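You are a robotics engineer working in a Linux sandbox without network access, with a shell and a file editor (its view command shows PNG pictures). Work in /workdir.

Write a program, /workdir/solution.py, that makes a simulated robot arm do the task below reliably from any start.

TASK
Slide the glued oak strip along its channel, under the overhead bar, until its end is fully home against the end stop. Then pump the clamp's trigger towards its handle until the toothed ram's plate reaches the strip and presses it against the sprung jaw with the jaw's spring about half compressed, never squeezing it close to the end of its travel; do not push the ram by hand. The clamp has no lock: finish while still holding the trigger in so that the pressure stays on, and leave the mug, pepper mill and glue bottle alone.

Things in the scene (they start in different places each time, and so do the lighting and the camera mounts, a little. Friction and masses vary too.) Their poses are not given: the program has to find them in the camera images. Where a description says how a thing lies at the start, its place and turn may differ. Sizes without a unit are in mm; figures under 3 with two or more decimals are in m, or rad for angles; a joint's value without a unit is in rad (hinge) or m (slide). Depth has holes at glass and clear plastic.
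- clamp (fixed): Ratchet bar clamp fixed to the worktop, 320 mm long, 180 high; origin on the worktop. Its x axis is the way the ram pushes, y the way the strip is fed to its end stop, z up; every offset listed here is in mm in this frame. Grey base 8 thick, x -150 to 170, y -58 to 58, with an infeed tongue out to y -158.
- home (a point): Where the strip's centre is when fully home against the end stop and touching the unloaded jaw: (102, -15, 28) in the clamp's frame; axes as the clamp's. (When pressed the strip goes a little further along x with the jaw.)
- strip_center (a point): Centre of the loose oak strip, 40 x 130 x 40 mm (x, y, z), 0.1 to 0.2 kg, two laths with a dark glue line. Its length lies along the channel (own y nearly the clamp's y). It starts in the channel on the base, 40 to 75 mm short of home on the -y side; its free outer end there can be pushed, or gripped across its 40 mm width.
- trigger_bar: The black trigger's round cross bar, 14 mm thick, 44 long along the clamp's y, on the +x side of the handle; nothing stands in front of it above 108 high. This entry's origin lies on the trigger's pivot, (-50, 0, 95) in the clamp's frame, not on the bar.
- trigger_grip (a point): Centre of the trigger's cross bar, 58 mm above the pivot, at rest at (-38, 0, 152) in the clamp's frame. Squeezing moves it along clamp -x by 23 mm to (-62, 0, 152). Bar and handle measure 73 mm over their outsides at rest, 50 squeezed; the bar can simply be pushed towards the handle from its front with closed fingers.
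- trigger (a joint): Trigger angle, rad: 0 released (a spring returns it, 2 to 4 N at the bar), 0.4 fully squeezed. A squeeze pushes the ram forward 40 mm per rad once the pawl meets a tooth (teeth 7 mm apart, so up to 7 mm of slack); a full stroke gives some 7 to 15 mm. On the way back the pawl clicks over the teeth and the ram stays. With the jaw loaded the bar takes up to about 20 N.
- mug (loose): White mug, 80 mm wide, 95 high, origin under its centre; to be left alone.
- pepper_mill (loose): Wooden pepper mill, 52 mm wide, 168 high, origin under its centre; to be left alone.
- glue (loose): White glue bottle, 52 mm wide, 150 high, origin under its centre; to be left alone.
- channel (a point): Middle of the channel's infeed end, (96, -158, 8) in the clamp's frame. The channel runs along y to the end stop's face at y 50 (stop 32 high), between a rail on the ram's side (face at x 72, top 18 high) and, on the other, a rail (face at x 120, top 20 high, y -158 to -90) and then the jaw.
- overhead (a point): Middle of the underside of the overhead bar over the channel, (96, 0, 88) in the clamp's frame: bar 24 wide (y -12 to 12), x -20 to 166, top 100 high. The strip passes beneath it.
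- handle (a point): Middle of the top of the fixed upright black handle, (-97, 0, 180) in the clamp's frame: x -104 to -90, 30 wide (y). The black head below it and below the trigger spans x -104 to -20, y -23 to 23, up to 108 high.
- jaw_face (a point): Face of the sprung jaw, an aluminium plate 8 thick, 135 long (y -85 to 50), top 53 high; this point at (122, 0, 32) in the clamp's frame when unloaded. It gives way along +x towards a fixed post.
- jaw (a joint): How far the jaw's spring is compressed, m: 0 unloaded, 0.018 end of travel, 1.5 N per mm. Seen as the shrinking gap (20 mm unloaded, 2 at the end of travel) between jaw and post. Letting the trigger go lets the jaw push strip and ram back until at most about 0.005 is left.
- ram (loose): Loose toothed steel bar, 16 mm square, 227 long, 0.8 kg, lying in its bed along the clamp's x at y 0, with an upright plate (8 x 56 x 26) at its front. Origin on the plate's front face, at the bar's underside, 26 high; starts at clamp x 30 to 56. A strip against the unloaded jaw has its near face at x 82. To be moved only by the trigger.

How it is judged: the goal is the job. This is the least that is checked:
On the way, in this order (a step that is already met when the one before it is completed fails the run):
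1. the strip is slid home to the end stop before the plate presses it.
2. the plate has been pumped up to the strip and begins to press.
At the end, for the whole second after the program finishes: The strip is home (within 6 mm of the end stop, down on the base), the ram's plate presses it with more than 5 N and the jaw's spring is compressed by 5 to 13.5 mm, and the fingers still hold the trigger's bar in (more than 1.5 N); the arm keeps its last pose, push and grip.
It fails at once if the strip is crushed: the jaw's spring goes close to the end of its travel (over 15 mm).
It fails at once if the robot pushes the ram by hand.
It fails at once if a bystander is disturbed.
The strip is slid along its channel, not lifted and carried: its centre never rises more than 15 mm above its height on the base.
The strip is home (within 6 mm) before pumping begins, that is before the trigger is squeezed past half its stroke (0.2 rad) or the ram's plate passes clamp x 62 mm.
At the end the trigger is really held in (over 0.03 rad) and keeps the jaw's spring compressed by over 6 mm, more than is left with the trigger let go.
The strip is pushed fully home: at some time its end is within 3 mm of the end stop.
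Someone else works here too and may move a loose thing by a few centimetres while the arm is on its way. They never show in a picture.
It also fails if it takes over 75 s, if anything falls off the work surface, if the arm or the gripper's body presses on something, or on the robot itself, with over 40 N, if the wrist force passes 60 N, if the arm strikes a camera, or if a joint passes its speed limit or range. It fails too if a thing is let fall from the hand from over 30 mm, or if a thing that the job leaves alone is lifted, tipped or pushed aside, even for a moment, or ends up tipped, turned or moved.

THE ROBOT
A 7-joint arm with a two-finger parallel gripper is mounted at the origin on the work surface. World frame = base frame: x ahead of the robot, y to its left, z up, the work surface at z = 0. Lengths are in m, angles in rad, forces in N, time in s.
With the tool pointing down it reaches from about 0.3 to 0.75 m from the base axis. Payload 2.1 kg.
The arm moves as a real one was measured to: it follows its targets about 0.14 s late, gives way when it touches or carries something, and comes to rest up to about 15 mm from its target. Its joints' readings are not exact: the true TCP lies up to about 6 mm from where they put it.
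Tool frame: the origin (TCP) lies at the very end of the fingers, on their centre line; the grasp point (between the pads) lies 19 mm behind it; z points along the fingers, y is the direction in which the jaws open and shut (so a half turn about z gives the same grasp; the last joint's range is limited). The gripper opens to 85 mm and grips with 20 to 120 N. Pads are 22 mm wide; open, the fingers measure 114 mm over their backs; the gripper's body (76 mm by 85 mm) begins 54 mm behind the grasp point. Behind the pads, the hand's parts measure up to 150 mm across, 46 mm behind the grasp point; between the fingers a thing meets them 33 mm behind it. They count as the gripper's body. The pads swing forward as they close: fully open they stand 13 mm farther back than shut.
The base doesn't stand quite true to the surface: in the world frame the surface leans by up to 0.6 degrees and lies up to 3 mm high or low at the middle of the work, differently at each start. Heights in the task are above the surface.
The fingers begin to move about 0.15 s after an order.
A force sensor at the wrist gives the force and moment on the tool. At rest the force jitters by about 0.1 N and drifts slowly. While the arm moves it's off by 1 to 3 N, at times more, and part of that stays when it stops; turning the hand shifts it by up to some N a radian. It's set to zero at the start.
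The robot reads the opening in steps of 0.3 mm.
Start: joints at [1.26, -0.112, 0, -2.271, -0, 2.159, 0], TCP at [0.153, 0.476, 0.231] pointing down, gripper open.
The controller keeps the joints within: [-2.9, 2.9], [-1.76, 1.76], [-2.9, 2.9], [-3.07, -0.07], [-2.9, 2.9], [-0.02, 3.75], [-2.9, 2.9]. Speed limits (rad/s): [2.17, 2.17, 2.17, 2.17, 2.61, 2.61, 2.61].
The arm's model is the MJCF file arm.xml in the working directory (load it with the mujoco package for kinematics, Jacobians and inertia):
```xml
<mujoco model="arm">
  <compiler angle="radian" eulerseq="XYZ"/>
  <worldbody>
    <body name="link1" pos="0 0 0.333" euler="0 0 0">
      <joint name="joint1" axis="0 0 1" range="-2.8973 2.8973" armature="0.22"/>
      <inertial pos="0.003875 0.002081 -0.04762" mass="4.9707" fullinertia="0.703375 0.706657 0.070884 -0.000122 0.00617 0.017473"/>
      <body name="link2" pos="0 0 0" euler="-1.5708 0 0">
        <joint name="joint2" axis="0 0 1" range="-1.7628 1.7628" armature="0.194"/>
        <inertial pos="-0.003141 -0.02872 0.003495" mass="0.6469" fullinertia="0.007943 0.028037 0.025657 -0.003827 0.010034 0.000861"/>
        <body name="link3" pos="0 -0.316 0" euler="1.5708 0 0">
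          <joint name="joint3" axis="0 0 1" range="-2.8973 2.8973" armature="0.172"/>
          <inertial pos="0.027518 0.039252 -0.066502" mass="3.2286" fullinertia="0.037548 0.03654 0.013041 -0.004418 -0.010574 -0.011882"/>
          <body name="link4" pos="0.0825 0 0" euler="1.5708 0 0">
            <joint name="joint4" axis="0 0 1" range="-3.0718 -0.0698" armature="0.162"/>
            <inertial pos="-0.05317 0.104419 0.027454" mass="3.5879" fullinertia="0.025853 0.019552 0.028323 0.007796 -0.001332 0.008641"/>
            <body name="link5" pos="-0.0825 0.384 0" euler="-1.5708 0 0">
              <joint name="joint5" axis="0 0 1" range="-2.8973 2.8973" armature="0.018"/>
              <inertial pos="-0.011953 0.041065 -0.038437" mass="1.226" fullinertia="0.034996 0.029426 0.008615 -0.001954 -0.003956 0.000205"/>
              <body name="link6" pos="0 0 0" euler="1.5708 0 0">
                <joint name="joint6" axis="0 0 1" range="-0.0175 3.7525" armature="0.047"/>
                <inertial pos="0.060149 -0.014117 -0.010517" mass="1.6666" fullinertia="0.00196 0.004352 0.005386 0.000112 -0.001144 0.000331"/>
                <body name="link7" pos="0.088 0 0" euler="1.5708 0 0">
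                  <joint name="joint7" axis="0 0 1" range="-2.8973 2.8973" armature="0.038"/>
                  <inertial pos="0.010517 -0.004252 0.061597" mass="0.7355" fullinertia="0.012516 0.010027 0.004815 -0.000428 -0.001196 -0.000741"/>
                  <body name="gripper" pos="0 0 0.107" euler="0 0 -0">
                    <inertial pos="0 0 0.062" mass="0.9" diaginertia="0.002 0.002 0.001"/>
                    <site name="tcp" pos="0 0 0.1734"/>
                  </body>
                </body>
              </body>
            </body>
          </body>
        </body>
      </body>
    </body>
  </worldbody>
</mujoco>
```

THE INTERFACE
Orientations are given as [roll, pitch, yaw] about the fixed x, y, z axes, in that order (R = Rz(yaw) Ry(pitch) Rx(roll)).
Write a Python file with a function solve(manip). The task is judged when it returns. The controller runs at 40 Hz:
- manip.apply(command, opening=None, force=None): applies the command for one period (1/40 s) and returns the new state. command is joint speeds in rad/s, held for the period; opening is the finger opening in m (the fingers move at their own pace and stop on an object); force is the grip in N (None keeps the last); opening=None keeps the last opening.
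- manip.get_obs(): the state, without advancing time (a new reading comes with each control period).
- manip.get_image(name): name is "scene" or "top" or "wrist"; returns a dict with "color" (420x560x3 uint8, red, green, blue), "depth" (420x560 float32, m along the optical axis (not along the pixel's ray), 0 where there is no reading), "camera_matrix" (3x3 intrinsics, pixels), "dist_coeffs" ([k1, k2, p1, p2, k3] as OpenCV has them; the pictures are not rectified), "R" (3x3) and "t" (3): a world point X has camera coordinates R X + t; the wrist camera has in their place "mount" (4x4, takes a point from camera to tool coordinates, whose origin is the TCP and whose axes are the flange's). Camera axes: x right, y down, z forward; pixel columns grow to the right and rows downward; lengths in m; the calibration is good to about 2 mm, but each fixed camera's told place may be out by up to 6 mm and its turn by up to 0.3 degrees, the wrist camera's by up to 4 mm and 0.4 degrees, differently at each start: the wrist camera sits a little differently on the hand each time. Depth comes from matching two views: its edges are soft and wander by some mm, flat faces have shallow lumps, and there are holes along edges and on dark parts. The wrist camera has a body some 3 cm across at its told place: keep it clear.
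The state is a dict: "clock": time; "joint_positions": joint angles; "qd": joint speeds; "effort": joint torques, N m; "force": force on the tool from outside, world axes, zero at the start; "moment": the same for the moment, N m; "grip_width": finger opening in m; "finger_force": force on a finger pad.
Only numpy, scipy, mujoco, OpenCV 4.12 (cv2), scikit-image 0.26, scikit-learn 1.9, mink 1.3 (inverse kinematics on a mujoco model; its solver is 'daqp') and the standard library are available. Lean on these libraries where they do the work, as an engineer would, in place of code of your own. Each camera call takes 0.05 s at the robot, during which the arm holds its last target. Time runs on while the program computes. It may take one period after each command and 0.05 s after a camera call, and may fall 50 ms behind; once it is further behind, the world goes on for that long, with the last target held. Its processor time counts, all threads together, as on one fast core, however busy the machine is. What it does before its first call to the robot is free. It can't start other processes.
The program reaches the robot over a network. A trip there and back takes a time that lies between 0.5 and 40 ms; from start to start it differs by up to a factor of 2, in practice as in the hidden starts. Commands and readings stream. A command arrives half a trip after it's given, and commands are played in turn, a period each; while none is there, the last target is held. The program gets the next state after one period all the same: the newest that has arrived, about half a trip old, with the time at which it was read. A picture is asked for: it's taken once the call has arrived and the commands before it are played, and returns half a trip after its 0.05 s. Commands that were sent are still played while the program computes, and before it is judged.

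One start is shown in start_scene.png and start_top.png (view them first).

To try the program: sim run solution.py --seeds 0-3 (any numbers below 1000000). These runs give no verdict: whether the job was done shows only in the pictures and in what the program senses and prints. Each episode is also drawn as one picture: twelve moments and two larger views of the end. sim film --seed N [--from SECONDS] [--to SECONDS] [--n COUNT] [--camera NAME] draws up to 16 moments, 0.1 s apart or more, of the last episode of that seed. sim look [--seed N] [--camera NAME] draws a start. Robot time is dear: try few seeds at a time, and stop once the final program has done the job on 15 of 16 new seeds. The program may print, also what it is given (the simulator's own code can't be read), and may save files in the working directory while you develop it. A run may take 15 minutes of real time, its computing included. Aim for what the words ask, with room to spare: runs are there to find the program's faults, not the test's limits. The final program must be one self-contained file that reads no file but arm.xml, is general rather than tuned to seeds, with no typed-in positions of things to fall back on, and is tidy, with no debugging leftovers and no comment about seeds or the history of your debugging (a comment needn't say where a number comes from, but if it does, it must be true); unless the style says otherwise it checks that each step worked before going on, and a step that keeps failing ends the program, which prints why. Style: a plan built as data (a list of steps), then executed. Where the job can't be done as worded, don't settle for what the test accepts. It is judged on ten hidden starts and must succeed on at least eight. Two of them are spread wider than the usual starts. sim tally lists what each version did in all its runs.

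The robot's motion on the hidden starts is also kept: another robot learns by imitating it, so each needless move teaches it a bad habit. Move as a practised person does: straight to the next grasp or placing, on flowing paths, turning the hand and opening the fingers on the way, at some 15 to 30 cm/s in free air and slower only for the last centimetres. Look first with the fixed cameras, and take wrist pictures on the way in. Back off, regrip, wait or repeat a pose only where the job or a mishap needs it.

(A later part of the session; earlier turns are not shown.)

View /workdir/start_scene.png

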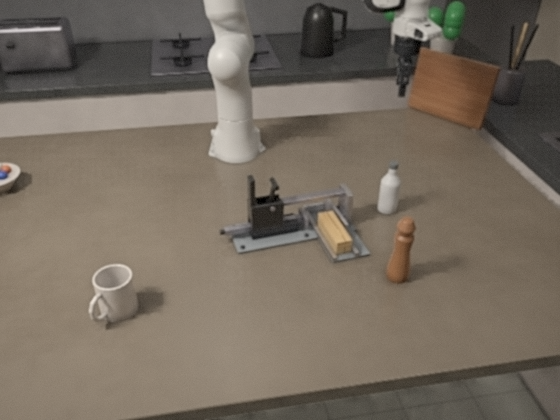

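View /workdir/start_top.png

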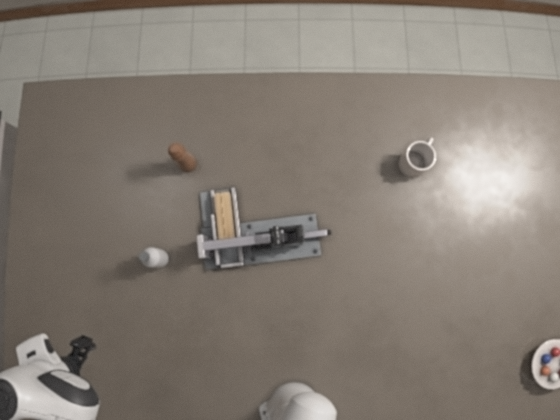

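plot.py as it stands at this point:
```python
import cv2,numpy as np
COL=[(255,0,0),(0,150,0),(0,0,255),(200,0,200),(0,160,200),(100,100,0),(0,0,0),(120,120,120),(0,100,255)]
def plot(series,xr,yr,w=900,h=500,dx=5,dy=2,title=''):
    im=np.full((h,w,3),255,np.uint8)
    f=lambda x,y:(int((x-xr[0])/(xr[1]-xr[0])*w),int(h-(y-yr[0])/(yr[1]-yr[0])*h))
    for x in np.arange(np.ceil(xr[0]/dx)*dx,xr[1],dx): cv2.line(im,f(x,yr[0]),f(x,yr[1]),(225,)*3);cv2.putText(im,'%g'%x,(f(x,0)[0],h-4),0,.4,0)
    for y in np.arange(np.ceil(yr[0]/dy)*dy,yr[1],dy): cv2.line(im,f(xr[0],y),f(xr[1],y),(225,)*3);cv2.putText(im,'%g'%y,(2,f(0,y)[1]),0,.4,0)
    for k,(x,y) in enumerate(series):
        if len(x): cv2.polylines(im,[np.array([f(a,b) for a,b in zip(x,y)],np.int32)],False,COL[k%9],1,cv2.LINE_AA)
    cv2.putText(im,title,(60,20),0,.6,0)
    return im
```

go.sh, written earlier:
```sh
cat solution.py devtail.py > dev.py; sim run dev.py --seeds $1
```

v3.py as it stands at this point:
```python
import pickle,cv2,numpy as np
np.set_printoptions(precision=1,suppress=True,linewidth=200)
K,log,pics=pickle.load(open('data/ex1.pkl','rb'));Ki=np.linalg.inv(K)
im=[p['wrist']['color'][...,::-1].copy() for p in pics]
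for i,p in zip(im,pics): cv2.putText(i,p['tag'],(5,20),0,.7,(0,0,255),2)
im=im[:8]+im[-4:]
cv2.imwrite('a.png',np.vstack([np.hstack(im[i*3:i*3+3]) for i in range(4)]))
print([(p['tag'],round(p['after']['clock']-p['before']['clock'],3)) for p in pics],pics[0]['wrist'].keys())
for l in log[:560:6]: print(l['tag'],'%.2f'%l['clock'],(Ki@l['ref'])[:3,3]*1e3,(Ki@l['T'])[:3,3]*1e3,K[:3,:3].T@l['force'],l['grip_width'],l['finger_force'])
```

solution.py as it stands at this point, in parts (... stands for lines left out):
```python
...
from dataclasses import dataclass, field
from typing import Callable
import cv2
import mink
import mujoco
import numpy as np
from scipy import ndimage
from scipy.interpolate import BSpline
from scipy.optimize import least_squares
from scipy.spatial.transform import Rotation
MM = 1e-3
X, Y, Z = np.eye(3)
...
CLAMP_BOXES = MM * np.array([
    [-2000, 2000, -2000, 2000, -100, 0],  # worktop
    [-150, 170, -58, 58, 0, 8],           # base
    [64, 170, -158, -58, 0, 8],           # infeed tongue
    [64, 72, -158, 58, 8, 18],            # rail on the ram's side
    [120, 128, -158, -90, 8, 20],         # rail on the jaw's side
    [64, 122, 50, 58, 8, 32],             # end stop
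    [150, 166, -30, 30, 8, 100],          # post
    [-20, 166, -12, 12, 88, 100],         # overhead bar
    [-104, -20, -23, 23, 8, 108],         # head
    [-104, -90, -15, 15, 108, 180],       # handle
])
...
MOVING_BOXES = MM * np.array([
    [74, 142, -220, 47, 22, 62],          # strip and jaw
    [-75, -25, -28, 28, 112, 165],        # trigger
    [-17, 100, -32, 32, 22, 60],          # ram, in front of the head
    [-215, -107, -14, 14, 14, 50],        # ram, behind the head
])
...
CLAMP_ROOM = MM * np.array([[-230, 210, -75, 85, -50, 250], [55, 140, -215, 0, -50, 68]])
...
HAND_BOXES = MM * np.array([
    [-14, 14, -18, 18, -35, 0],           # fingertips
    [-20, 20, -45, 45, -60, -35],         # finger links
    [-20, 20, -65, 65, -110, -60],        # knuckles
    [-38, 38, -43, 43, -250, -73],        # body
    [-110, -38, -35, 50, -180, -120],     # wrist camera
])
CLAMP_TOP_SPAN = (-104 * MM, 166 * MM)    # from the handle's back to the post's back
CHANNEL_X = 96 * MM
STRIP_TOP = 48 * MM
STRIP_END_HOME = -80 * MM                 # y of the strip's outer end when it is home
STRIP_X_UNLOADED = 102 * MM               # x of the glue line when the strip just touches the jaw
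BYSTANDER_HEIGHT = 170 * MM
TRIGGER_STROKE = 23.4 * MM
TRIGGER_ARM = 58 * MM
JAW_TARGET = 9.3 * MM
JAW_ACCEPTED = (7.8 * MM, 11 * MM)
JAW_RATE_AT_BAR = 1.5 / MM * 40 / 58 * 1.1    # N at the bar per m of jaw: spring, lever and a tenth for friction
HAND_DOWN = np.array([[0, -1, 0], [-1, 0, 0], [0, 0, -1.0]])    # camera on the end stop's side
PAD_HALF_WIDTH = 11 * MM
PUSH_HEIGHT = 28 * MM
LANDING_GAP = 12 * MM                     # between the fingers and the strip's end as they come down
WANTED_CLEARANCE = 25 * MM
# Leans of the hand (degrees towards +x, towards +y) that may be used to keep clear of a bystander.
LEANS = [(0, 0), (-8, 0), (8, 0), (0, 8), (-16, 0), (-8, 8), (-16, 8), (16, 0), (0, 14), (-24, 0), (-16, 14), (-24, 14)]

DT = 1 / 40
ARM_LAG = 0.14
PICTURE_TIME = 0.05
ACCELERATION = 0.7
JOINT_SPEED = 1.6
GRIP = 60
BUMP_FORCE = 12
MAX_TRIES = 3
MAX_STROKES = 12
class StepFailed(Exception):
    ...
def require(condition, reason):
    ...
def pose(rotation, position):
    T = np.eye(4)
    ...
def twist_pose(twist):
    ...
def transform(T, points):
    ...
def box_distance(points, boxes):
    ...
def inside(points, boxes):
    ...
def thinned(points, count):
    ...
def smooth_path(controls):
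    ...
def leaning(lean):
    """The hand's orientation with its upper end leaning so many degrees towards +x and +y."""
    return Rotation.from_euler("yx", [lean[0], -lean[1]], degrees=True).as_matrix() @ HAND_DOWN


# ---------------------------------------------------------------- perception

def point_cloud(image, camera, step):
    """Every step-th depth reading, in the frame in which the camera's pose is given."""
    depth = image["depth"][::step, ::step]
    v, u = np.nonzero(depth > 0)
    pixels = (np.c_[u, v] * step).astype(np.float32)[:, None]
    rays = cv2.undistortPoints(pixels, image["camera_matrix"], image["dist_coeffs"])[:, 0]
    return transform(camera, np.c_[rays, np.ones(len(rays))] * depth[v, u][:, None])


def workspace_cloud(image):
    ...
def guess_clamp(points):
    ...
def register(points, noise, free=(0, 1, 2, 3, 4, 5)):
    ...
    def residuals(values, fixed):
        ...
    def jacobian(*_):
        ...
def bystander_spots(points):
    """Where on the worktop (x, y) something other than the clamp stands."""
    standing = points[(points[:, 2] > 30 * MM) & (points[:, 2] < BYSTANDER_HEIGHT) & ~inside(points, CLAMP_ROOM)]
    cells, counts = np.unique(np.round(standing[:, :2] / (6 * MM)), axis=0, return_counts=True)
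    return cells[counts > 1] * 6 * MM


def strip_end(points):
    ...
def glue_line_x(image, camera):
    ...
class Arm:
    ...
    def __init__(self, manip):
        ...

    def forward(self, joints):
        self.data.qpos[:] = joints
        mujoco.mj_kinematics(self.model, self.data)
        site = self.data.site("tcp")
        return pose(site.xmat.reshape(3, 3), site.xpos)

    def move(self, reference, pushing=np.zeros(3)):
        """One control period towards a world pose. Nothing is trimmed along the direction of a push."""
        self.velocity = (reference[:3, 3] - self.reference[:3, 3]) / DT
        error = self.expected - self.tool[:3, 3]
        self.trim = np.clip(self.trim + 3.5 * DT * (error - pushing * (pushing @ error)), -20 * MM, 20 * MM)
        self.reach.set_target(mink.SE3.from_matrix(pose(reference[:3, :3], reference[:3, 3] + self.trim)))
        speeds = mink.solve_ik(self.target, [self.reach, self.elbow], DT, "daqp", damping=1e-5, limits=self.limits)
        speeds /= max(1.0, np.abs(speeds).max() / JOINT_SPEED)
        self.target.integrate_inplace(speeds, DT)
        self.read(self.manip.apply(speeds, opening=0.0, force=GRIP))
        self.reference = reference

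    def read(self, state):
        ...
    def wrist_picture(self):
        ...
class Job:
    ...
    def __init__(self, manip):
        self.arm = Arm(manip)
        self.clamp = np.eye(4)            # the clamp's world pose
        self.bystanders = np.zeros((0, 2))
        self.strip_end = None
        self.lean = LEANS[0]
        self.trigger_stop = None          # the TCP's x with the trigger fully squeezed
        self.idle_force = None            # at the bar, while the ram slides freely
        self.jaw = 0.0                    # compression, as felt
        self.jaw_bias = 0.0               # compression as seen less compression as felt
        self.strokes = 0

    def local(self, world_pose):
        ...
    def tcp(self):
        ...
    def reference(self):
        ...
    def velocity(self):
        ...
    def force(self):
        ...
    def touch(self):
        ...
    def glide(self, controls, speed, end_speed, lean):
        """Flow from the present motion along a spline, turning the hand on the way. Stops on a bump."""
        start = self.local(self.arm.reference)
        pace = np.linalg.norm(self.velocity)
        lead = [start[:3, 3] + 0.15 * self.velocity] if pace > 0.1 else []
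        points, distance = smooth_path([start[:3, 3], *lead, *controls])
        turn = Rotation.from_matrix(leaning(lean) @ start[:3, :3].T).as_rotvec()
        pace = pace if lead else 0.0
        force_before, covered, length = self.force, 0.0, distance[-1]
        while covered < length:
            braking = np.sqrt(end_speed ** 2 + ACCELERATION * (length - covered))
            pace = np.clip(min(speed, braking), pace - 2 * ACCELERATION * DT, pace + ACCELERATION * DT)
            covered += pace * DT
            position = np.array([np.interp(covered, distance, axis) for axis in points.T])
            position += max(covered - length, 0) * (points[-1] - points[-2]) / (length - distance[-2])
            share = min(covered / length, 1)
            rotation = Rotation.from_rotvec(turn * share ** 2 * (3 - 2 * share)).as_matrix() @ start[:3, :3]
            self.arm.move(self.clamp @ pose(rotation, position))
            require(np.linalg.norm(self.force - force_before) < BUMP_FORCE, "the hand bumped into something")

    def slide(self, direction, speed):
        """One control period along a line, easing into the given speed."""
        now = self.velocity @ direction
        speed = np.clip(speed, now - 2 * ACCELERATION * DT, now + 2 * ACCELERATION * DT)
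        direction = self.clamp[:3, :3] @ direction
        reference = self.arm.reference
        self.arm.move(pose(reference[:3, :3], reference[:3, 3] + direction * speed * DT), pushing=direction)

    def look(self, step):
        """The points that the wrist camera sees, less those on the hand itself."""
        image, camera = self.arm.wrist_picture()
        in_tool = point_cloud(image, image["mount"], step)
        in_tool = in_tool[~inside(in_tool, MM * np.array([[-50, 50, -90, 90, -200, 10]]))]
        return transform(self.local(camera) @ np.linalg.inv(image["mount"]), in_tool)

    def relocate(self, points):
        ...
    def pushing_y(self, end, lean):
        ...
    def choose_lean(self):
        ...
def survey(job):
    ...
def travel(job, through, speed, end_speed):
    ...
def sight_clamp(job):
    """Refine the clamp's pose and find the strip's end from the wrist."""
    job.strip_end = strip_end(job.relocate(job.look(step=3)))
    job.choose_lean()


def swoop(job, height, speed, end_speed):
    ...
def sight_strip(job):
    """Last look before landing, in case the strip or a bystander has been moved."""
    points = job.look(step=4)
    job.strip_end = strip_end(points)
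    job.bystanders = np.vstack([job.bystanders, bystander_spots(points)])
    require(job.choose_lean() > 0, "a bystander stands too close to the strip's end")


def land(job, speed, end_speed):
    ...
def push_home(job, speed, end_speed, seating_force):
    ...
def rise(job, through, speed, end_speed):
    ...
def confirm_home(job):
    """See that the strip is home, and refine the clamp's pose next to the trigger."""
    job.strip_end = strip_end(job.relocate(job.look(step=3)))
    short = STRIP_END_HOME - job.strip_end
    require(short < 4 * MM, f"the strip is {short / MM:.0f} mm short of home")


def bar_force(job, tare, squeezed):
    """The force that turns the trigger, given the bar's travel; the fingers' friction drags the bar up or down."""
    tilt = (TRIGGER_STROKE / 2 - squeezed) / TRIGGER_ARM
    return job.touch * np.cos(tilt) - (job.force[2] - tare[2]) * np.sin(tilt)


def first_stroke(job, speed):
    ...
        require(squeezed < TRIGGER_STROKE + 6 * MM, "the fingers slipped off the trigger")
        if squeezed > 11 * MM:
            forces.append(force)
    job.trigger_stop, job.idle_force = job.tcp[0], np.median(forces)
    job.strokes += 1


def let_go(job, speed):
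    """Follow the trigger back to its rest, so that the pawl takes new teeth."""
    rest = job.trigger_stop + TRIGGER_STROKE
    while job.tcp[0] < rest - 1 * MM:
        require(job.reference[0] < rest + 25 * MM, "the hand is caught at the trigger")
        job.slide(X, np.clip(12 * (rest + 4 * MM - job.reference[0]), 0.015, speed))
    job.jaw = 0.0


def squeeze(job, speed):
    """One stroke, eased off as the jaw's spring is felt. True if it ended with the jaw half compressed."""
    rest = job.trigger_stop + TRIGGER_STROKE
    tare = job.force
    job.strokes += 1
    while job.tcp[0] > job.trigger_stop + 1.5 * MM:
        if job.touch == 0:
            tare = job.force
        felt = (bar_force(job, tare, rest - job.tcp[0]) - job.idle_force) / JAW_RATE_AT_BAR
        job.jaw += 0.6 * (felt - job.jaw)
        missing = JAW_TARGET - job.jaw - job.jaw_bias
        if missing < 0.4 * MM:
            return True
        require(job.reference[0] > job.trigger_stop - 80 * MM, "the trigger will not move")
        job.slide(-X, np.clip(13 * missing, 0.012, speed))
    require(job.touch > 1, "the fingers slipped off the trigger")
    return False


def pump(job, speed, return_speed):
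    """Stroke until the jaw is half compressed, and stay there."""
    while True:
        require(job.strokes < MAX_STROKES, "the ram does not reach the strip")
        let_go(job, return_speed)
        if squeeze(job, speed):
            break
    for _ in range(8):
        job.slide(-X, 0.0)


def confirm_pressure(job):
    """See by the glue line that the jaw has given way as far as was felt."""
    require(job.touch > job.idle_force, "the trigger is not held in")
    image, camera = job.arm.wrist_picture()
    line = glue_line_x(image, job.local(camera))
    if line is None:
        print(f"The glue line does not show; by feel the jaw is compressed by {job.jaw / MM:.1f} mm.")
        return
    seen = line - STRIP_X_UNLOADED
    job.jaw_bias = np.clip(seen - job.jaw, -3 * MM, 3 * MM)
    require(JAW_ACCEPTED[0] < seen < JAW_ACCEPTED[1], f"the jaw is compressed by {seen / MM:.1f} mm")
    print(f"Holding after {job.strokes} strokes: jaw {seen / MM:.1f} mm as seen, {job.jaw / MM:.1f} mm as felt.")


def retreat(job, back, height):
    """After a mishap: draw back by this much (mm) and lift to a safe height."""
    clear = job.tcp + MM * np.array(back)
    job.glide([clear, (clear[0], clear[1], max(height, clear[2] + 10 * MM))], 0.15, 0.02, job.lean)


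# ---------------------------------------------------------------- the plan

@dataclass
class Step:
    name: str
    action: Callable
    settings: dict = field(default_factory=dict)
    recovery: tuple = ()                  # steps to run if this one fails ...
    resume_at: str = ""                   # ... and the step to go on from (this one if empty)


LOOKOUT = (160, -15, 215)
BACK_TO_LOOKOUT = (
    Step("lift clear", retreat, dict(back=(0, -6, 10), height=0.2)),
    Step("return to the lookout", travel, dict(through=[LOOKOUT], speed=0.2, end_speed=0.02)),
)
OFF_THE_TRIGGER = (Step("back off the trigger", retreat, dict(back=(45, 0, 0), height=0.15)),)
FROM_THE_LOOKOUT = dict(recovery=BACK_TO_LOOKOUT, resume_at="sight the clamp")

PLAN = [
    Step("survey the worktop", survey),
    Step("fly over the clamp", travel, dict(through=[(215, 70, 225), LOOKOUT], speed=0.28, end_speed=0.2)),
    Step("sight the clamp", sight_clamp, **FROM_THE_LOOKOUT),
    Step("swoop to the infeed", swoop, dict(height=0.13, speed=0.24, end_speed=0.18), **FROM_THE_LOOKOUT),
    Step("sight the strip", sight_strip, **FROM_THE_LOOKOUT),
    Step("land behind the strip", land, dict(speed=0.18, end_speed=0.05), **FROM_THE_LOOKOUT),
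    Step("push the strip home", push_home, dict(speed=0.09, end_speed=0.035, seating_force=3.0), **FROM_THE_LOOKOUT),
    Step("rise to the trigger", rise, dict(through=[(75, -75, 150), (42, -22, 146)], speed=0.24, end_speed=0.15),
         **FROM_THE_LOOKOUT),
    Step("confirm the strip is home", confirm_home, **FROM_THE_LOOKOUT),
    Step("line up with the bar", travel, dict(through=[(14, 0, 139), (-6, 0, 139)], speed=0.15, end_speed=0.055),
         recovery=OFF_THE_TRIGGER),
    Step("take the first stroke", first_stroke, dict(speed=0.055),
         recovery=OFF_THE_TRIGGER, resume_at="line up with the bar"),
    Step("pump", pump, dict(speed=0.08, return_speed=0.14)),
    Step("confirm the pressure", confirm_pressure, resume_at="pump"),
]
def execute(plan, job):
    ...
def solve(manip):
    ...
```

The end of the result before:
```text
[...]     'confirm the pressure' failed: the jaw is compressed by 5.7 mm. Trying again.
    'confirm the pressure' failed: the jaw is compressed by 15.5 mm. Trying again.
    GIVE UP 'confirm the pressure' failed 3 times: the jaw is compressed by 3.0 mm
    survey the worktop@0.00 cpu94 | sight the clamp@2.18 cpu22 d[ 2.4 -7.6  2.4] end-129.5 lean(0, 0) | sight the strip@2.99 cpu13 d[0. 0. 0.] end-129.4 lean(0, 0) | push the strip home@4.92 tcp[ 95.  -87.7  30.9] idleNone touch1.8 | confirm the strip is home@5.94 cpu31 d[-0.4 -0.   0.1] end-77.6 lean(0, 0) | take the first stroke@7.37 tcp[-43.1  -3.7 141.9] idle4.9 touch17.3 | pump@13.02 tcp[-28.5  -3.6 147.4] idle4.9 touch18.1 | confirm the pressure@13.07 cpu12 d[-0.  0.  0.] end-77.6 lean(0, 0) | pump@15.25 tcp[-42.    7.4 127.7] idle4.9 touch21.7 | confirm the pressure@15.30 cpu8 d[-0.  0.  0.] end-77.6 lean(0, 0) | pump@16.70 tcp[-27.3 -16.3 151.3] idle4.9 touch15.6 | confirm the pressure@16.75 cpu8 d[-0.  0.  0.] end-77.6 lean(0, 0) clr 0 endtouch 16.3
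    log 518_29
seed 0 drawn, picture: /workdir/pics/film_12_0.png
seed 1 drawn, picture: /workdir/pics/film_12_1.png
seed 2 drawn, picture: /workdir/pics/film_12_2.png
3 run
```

```bash
cd /workdir; cat > v6.py <<'E'
import pickle,cv2,numpy as np,sys
from plot import plot
from solution import *
np.set_printoptions(precision=1,suppress=True,linewidth=200)
K,log,pics=pickle.load(open(f'data/r_{sys.argv[1]}.pkl','rb'));Ki=np.linalg.inv(K)
m=mujoco.MjModel.from_xml_path('arm.xml');d=mujoco.MjData(m)
def fk(q): d.qpos[:]=q;mujoco.mj_kinematics(m,d);return pose(d.site_xmat[0].reshape(3,3),d.site_xpos[0])
Xs=np.array([(Ki@fk(l['joint_positions']))[:3,3]*1e3 for l in log]);Rf=np.array([(Ki@l['ref'])[:3,3]*1e3 for l in log]);F=np.array([K[:3,:3].T@l['force'] for l in log]);ff=2*np.array([l['finger_force'] for l in log]);tag=np.array([l['tag'] for l in log]);t=np.array([l['clock'] for l in log]);tr=np.array([l['trim'] for l in log])@K[:3,:3]*1e3;jaw=np.array([l['jaw'] for l in log])*1e3
t0=t[tag=='line up with the bar'][0]
a=plot([(t,Xs[:,0]),(t,Rf[:,0]),(t,Xs[:,2]-139),(t,Xs[:,1]),(t,tr[:,1]),(t,tr[:,2])],(t0,t[-1]),(-75,22),w=1800,h=450,dx=.5,dy=10,title='x(b) refx(g) z(r) y(m) trimy(y) trimz(teal)')
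b=plot([(t,ff),(t,F[:,0]),(t,F[:,2]),(t,F[:,1]),(t,jaw)],(t0,t[-1]),(-12,25),w=1800,h=400,dx=.5,dy=5,title='touch(b) Fx(g) Fz(r) Fy(m) jaw(y)')
sp=np.r_[0,np.linalg.norm(np.diff(Xs,axis=0),axis=1)/np.maximum(np.diff(t),1e-3)]
c=plot([(t,Xs[:,0]),(t,Rf[:,0]),(t,Xs[:,1]),(t,Rf[:,1]),(t,Xs[:,2]),(t,Rf[:,2]),(t,sp),(t,ff*10)],(0,t0+.5),(-200,330),w=1800,h=600,dx=.5,dy=25)
cv2.imwrite('a.png',np.vstack([a,b,c]))
E
python v6.py 518_29
```

View /workdir/a.png

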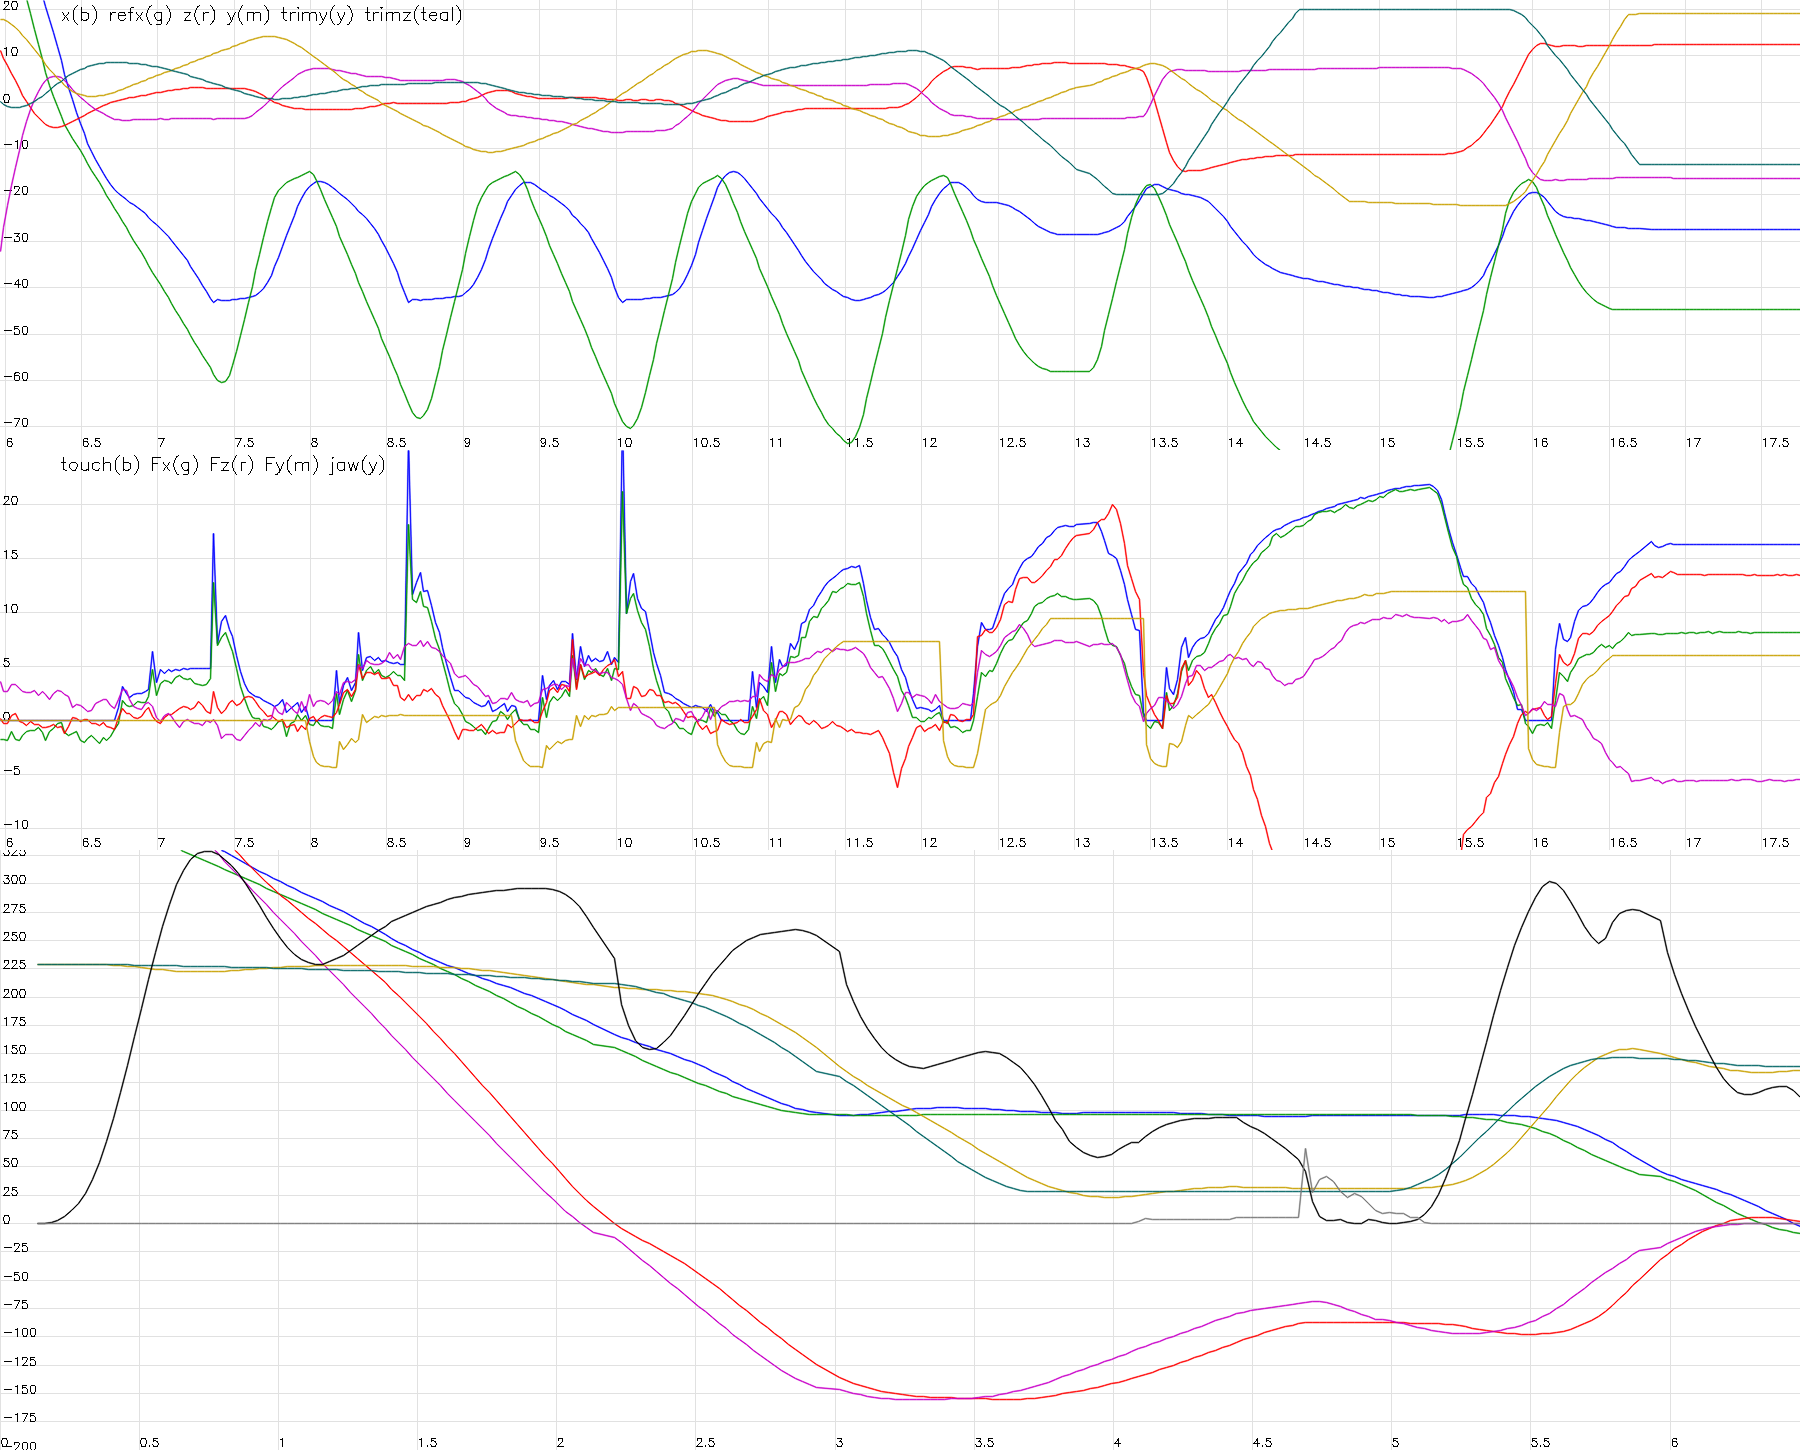

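```bash
cd /workdir; cat > v7.py <<'E'
import pickle,cv2,numpy as np
from plot import plot
np.set_printoptions(precision=4,suppress=True,linewidth=200)
K,log,pics=pickle.load(open('data/ex1.pkl','rb'))
q=np.array([l['joint_positions'] for l in log]);qd=np.array([l['qd'] for l in log]);qt=np.array([l['qt'] for l in log]);t=np.array([l['clock'] for l in log]);ff=np.array([l['finger_force'] for l in log])
qdd=np.gradient(qd,t,axis=0);ims=[]
for j in range(7):
    m=(ff<.25)&(abs(qd[:,j])>.02)
    if m.sum()>10:
        A=np.c_[qd[m,j],np.sign(qd[m,j]),qdd[m,j],np.ones(m.sum())];c=np.linalg.lstsq(A,(qt-q)[m,j],rcond=None)[0];print(j,m.sum(),c,np.std(A@c-(qt-q)[m,j]))
    ims.append(plot([(t,(qt-q)[:,j]*1e3),(t,qd[:,j]*140)],(0,20),(-60,60),w=900,h=300,dx=1,dy=10,title=str(j+1)))
ims.append(ims[0])
cv2.imwrite('a.png',np.vstack([np.hstack(ims[i:i+2]) for i in(0,2,4,6)]))
E
python v7.py
cat > v8.py <<'E'
import pickle,cv2,numpy as np,sys
from solution import *
K,log,pics=pickle.load(open(f'data/r_{sys.argv[1]}.pkl','rb'));Ki=np.linalg.inv(K)
m=mujoco.MjModel.from_xml_path('arm.xml');d=mujoco.MjData(m)
def fk(q): d.qpos[:]=q;mujoco.mj_kinematics(m,d);return pose(d.site_xmat[0].reshape(3,3),d.site_xpos[0])
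out=[]
for p in [p for p in pics if p['name']=='wrist'][:3]:
    im=p['im'];it=point_cloud(im,im['mount'],3);it=it[~inside(it, MM * np.array([[-50, 50, -90, 90, -200, 10]]))]
    P=transform(Ki@fk(p['before']['joint_positions']),it);P=P[(P[:,2]>.015)]
    v=np.zeros((420,560,3),np.uint8);col=cv2.applyColorMap(np.clip(P[:,2]/.19*255,0,255).astype(np.uint8)[:,None],cv2.COLORMAP_TURBO)[:,0]
    for a,c in zip(P,col): cv2.circle(v,(int(a[0]*1e3+200),int(100-a[1]*1e3)),1,c.tolist(),-1)
    for x in range(-200,360,50): cv2.putText(v,str(x),(x+200,10),0,.35,(255,255,255));cv2.putText(v,str(-x),(0,100+x),0,.35,(255,255,255))
    out.append(np.vstack([im['color'][...,::-1],v]))
cv2.imwrite('b.png',np.hstack(out))
E
python v8.py 520_107
```

View /workdir/a.png

View /workdir/b.png

```text
0 348 [ 0.1212  0.0144  0.0091 -0.0038] 0.003806350895750002
1 322 [ 0.1757  0.0214  0.0174 -0.0126] 0.00979801517244221
2 123 [0.3375 0.0022 0.0243 0.0154] 0.004443279734735185
3 311 [ 0.2081  0.0228  0.0145 -0.007 ] 0.010388485069604577
5 279 [ 0.1158  0.019   0.0092 -0.0049] 0.005918146879484116
6 302 [0.1401 0.0195 0.0063 0.0034] 0.0022790185501880052
```

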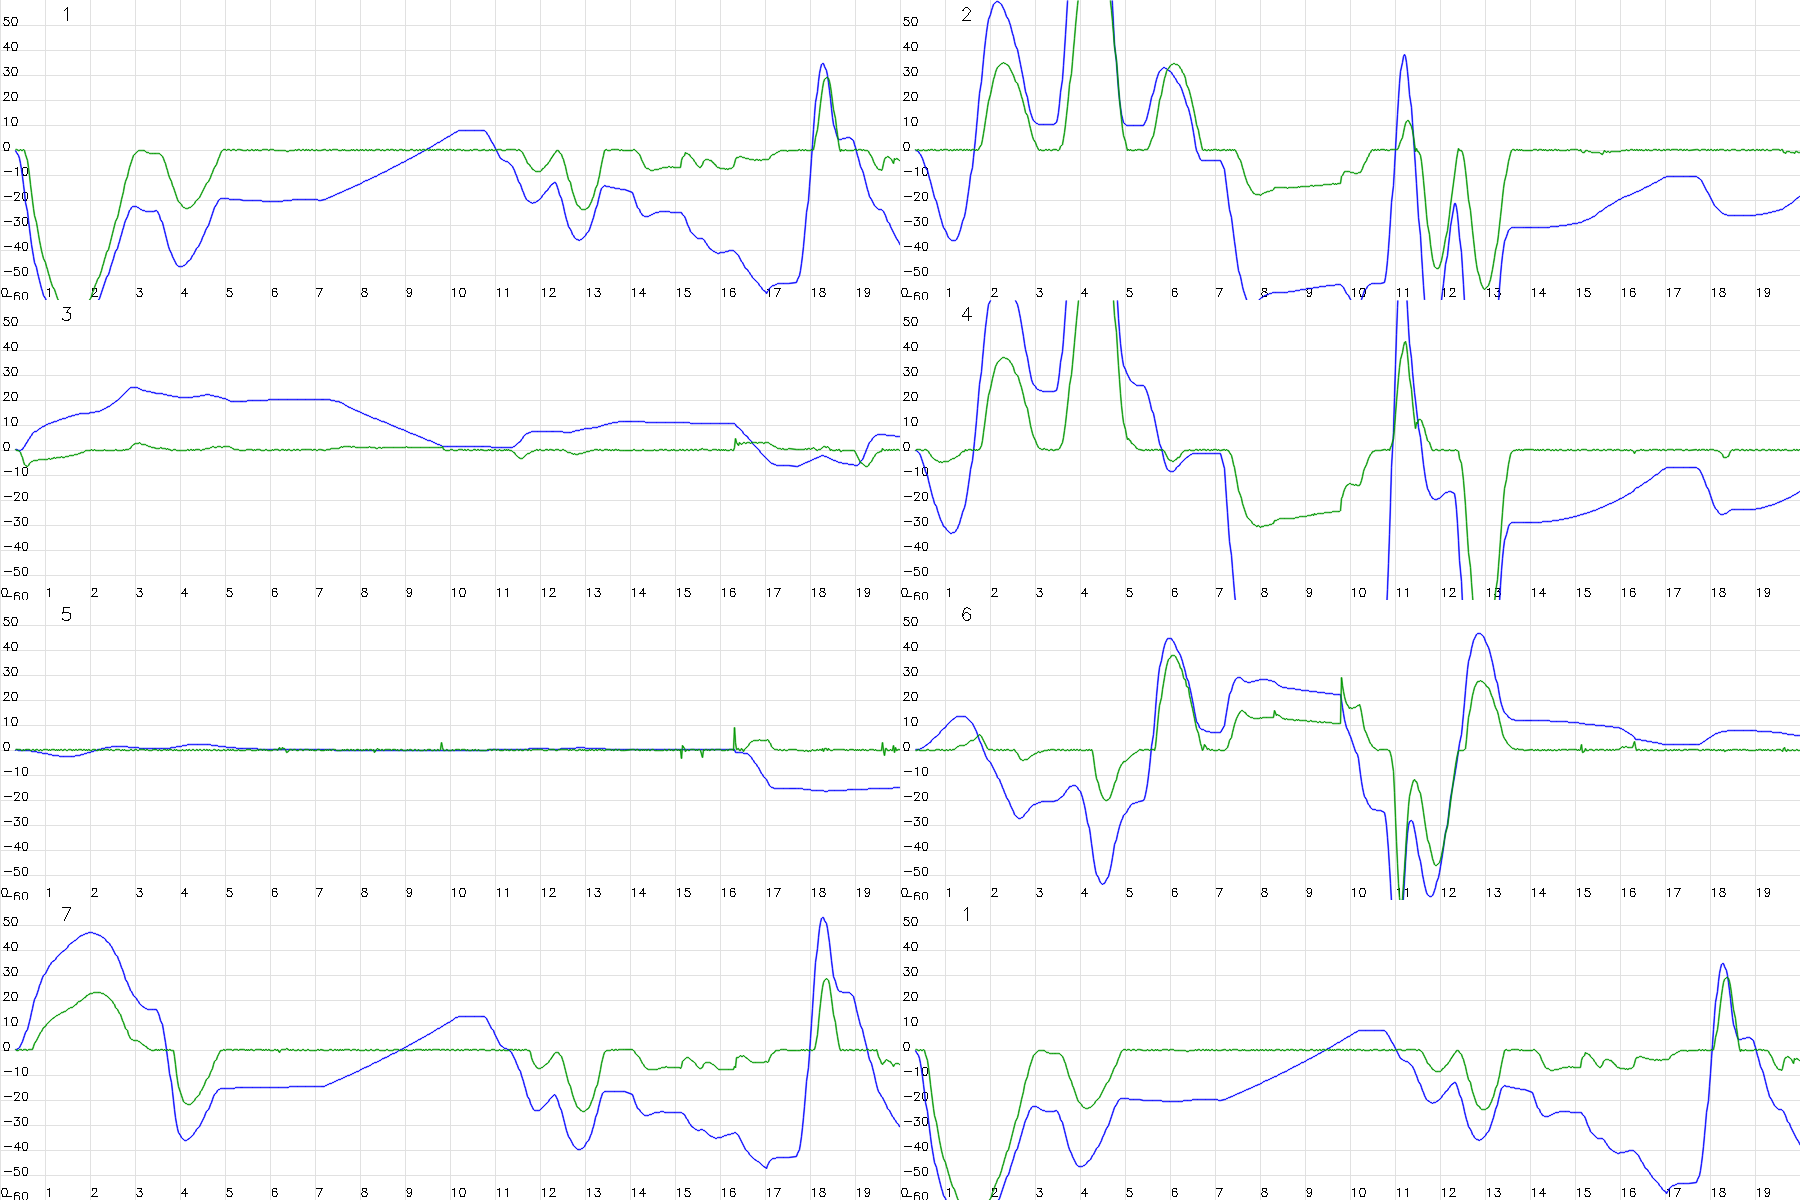

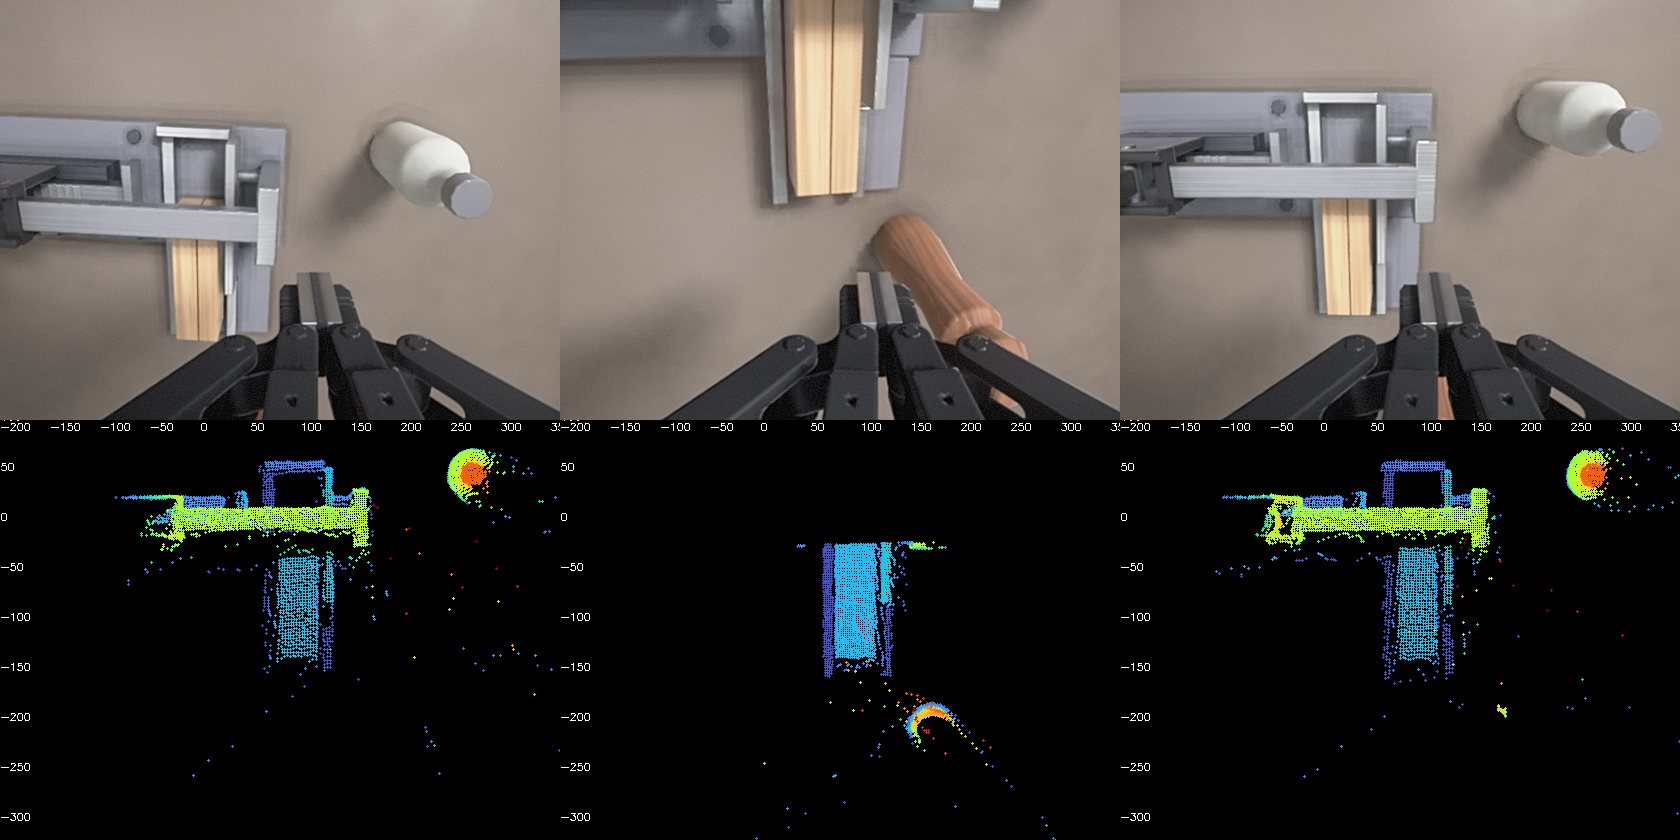

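```bash
cd /workdir; python - <<'E'
s=open('solution.py').read()
def rep(a,b):
    global s
    assert s.count(a)==1,a
    s=s.replace(a,b)
rep('''        """One control period towards a world pose. Nothing is trimmed along the direction of a push."""
        self.velocity = (reference[:3, 3] - self.reference[:3, 3]) / DT
        error = self.expected - self.tool[:3, 3]
        self.trim = np.clip(self.trim + 3.5 * DT * (error - pushing * (pushing @ error)), -20 * MM, 20 * MM)
''','''        """One control period towards a world pose. Only errors across the direction of travel are trimmed."""
        self.velocity = (reference[:3, 3] - self.reference[:3, 3]) / DT
        error = self.expected - self.tool[:3, 3]
        across = error - heading * (heading @ error)
        self.trim += (trim_gain * across - self.trim) * DT / TRIM_TIME
''')
rep("def move(self, reference, pushing=np.zeros(3)):","def move(self, reference, heading, trim_gain):")
rep("ARM_LAG = 0.14\n","ARM_LAG = 0.16\nTRIM_TIME = 0.35\n")
rep('''            self.arm.move(self.clamp @ pose(rotation, position))
''','''            reference = self.clamp @ pose(rotation, position)
            ahead = reference[:3, 3] - self.arm.expected
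            self.arm.move(reference, ahead / max(np.linalg.norm(ahead), 1e-6), trim_gain=1.2)
''')
rep("direction * speed * DT), pushing=direction)","direction * speed * DT), direction, trim_gain=0.6)")
rep('''def point_cloud(image, camera, step):
    """Every step-th depth reading, in the frame in which the camera's pose is given."""
    depth = image["depth"][::step, ::step]
    v, u = np.nonzero(depth > 0)
''','''def point_cloud(image, camera, step, largest_jump=np.inf):
    """Every step-th depth reading, in the frame in which the camera's pose is given.

    Readings next to a depth jump float between the two surfaces; largest_jump leaves them out.
    """
    depth = image["depth"][::step, ::step]
    jump = cv2.morphologyEx(image["depth"], cv2.MORPH_GRADIENT, np.ones((3, 3), np.uint8))[::step, ::step]
    v, u = np.nonzero((depth > 0) & (jump < largest_jump))
''')
rep("def look(self, step):","def look(self, largest_jump=np.inf):")
rep('image["mount"], step)','image["mount"], 3, largest_jump)')
s=s.replace("job.look(step=3)","job.look()").replace("job.look(step=4)","job.look(largest_jump=8 * MM)")
rep("cells[counts > 1]","cells[counts > 2]")
a=s.index('def bar_force');b=s.index('def let_go')
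s=s[:a]+'''def bar_force(job, squeezed):
    """The force that turns the trigger, given the bar's travel; the fingers' friction drags the bar up or down."""
    tilt = (TRIGGER_STROKE / 2 - squeezed) / TRIGGER_ARM
    return (job.force - job.tare) @ (np.cos(tilt), 0, -np.sin(tilt))


def first_stroke(job, speed, end_speed):
    """Squeeze once, far from the jaw, to learn where the stroke ends and what the sliding ram takes."""
    free = [job.force]
    while job.touch < 0.5:
        require(job.tcp[0] > -35 * MM and job.reference[0] > -60 * MM, "the trigger was not felt")
        free.append(job.force)
        job.slide(-X, speed)
    job.tare = np.median(free[-6:], axis=0)
    rest, forces = job.tcp[0], []
    while True:
        squeezed = rest - job.tcp[0]
        force = bar_force(job, squeezed)
        if squeezed > 17 * MM and forces and force > np.median(forces) + 2.5:
            break
        require(force < 20 and job.reference[0] > rest - 90 * MM, "the trigger will not move")
        require(squeezed < TRIGGER_STROKE + 6 * MM, "the fingers slipped off the trigger")
        if squeezed > 11 * MM:
            forces.append(force)
        job.slide(-X, np.clip(5 * (TRIGGER_STROKE - 4 * MM - squeezed), end_speed, speed))
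    job.trigger_stop, job.idle_force = job.tcp[0], np.median(forces)
    job.strokes += 1


'''+s[b:]
a=s.index('def squeeze');b=s.index('def pump')
s=s[:a]+'''def squeeze(job, speed, end_speed):
    """One stroke, eased off as the jaw's spring is felt. True if it ended with the jaw half compressed."""
    job.strokes += 1
    while (left := job.tcp[0] - job.trigger_stop) > 1.2 * MM:
        felt = (bar_force(job, TRIGGER_STROKE - left) - job.idle_force) / JAW_RATE_AT_BAR
        job.jaw += 0.5 * (felt - job.jaw)
        missing = JAW_TARGET - job.jaw - job.jaw_bias
        if missing < 0.3 * MM:
            return True
        require(job.reference[0] > job.trigger_stop - 80 * MM, "the trigger will not move")
        job.slide(-X, min(np.clip(5 * (left - 3 * MM), end_speed, speed), max(13 * missing, 0.012)))
    require(job.touch > 1, "the fingers slipped off the trigger")
    return False


'''+s[b:]
rep("def pump(job, speed, return_speed)","def pump(job, speed, end_speed, return_speed)")
rep("squeeze(job, speed):","squeeze(job, speed, end_speed):")
rep("dict(speed=0.055),\n","dict(speed=0.06, end_speed=0.025),\n")
rep("dict(speed=0.08, return","dict(speed=0.085, end_speed=0.025, return")
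rep("        self.idle_force = None ","        self.tare = np.zeros(3)           # the wrist's reading just before the trigger is touched\n        self.idle_force = None ")
rep("[(14, 0, 139), (-6, 0, 139)]","[(14, 0, 134), (-6, 0, 134)]")
rep("[(75, -75, 150), (42, -22, 146)]","[(75, -70, 146), (42, -18, 140)]")
rep("require(job.touch > job.idle_force,","require(job.touch > 5,")
open('solution.py','w').write(s)
E
sed -i 's/Xs\[:,2\]-139/Xs[:,2]-134/' v6.py; sh go.sh 1-3
```

```text
seed 1: ran (13.47 s)
  peaks (forces smoothed over 0.04 s; joint_speed as a share of its limit): {'wrist_N': 16.4, 'joint_speed': 0.42}
  printed:
    Holding after 4 strokes: jaw 9.2 mm as seen, 9.1 mm as felt.
    survey the worktop@0.00 cpu88 | sight the clamp@1.81 cpu34 d[-4.9 -3.7  8.2] end-138.6 lean(-16, 8) | sight the strip@2.66 cpu21 d[0. 0. 0.] end-136.0 lean(-24, 0) | push the strip home@4.53 tcp[ 94.6 -88.4  25.1] idleNone touch1.3 | confirm the strip is home@5.57 cpu25 d[ 0.1  0.9 -0.8] end-79.9 lean(-24, 0) | take the first stroke@6.99 tcp[-38.9  -4.8 134.1] idle4.6 touch13.3 | pump@11.07 tcp[-27.8  -1.9 133.9] idle4.6 touch15.4 | confirm the pressure@11.12 cpu7 d[ 0. -0.  0.] end-79.9 lean(-24, 0) clr 0 endtouch 15.3
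    log 520_107
seed 2: ran (15.87 s)
  peaks (forces smoothed over 0.04 s; joint_speed as a share of its limit): {'wrist_N': 18.87, 'joint_speed': 0.38}
  printed:
    Holding after 5 strokes: jaw 8.7 mm as seen, 9.1 mm as felt.
    survey the worktop@0.00 cpu96 | sight the clamp@2.18 cpu28 d[ 2.6 -7.6  2.4] end-124.4 lean(0, 0) | sight the strip@2.99 cpu18 d[ 0. -0. -0.] end-126.8 lean(0, 0) | push the strip home@4.84 tcp[ 95.9 -87.6  25.3] idleNone touch2.7 | confirm the strip is home@5.87 cpu32 d[-0.5 -0.  -0. ] end-76.7 lean(0, 0) | take the first stroke@7.32 tcp[-42.6  -4.8 133.4] idle5.1 touch12.5 | pump@13.47 tcp[-31.2   2.4 135.7] idle5.1 touch15.8 | confirm the pressure@13.53 cpu9 d[0. 0. 0.] end-76.7 lean(0, 0) clr 0 endtouch 15.8
    log 518_29
seed 3: ran (15.09 s)
  peaks (forces smoothed over 0.04 s; joint_speed as a share of its limit): {'wrist_N': 15.56, 'joint_speed': 0.32}
  printed:
    Holding after 4 strokes: jaw 8.7 mm as seen, 9.0 mm as felt.
    survey the worktop@0.00 cpu99 | sight the clamp@2.33 cpu35 d[ 1.4 -5.3 -0.1] end-134.7 lean(0, 0) | sight the strip@3.18 cpu18 d[0. 0. 0.] end-136.2 lean(0, 0) | push the strip home@5.01 tcp[ 98.1 -90.2  25.3] idleNone touch1.0 | confirm the strip is home@6.03 cpu33 d[ 0.7  0.9 -1.2] end-80.3 lean(0, 0) | take the first stroke@7.51 tcp[-42.5   2.2 134.9] idle4.3 touch13.2 | pump@12.68 tcp[-31.8  -2.6 131.9] idle4.3 touch15.0 | confirm the pressure@12.74 cpu10 d[0. 0. 0.] end-80.3 lean(0, 0) clr 0 endtouch 14.9
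    log 509_-95
seed 1 drawn, picture: /workdir/pics/film_15_1.png
seed 2 drawn, picture: /workdir/pics/film_15_2.png
seed 3 drawn, picture: /workdir/pics/film_15_3.png
3 run
```

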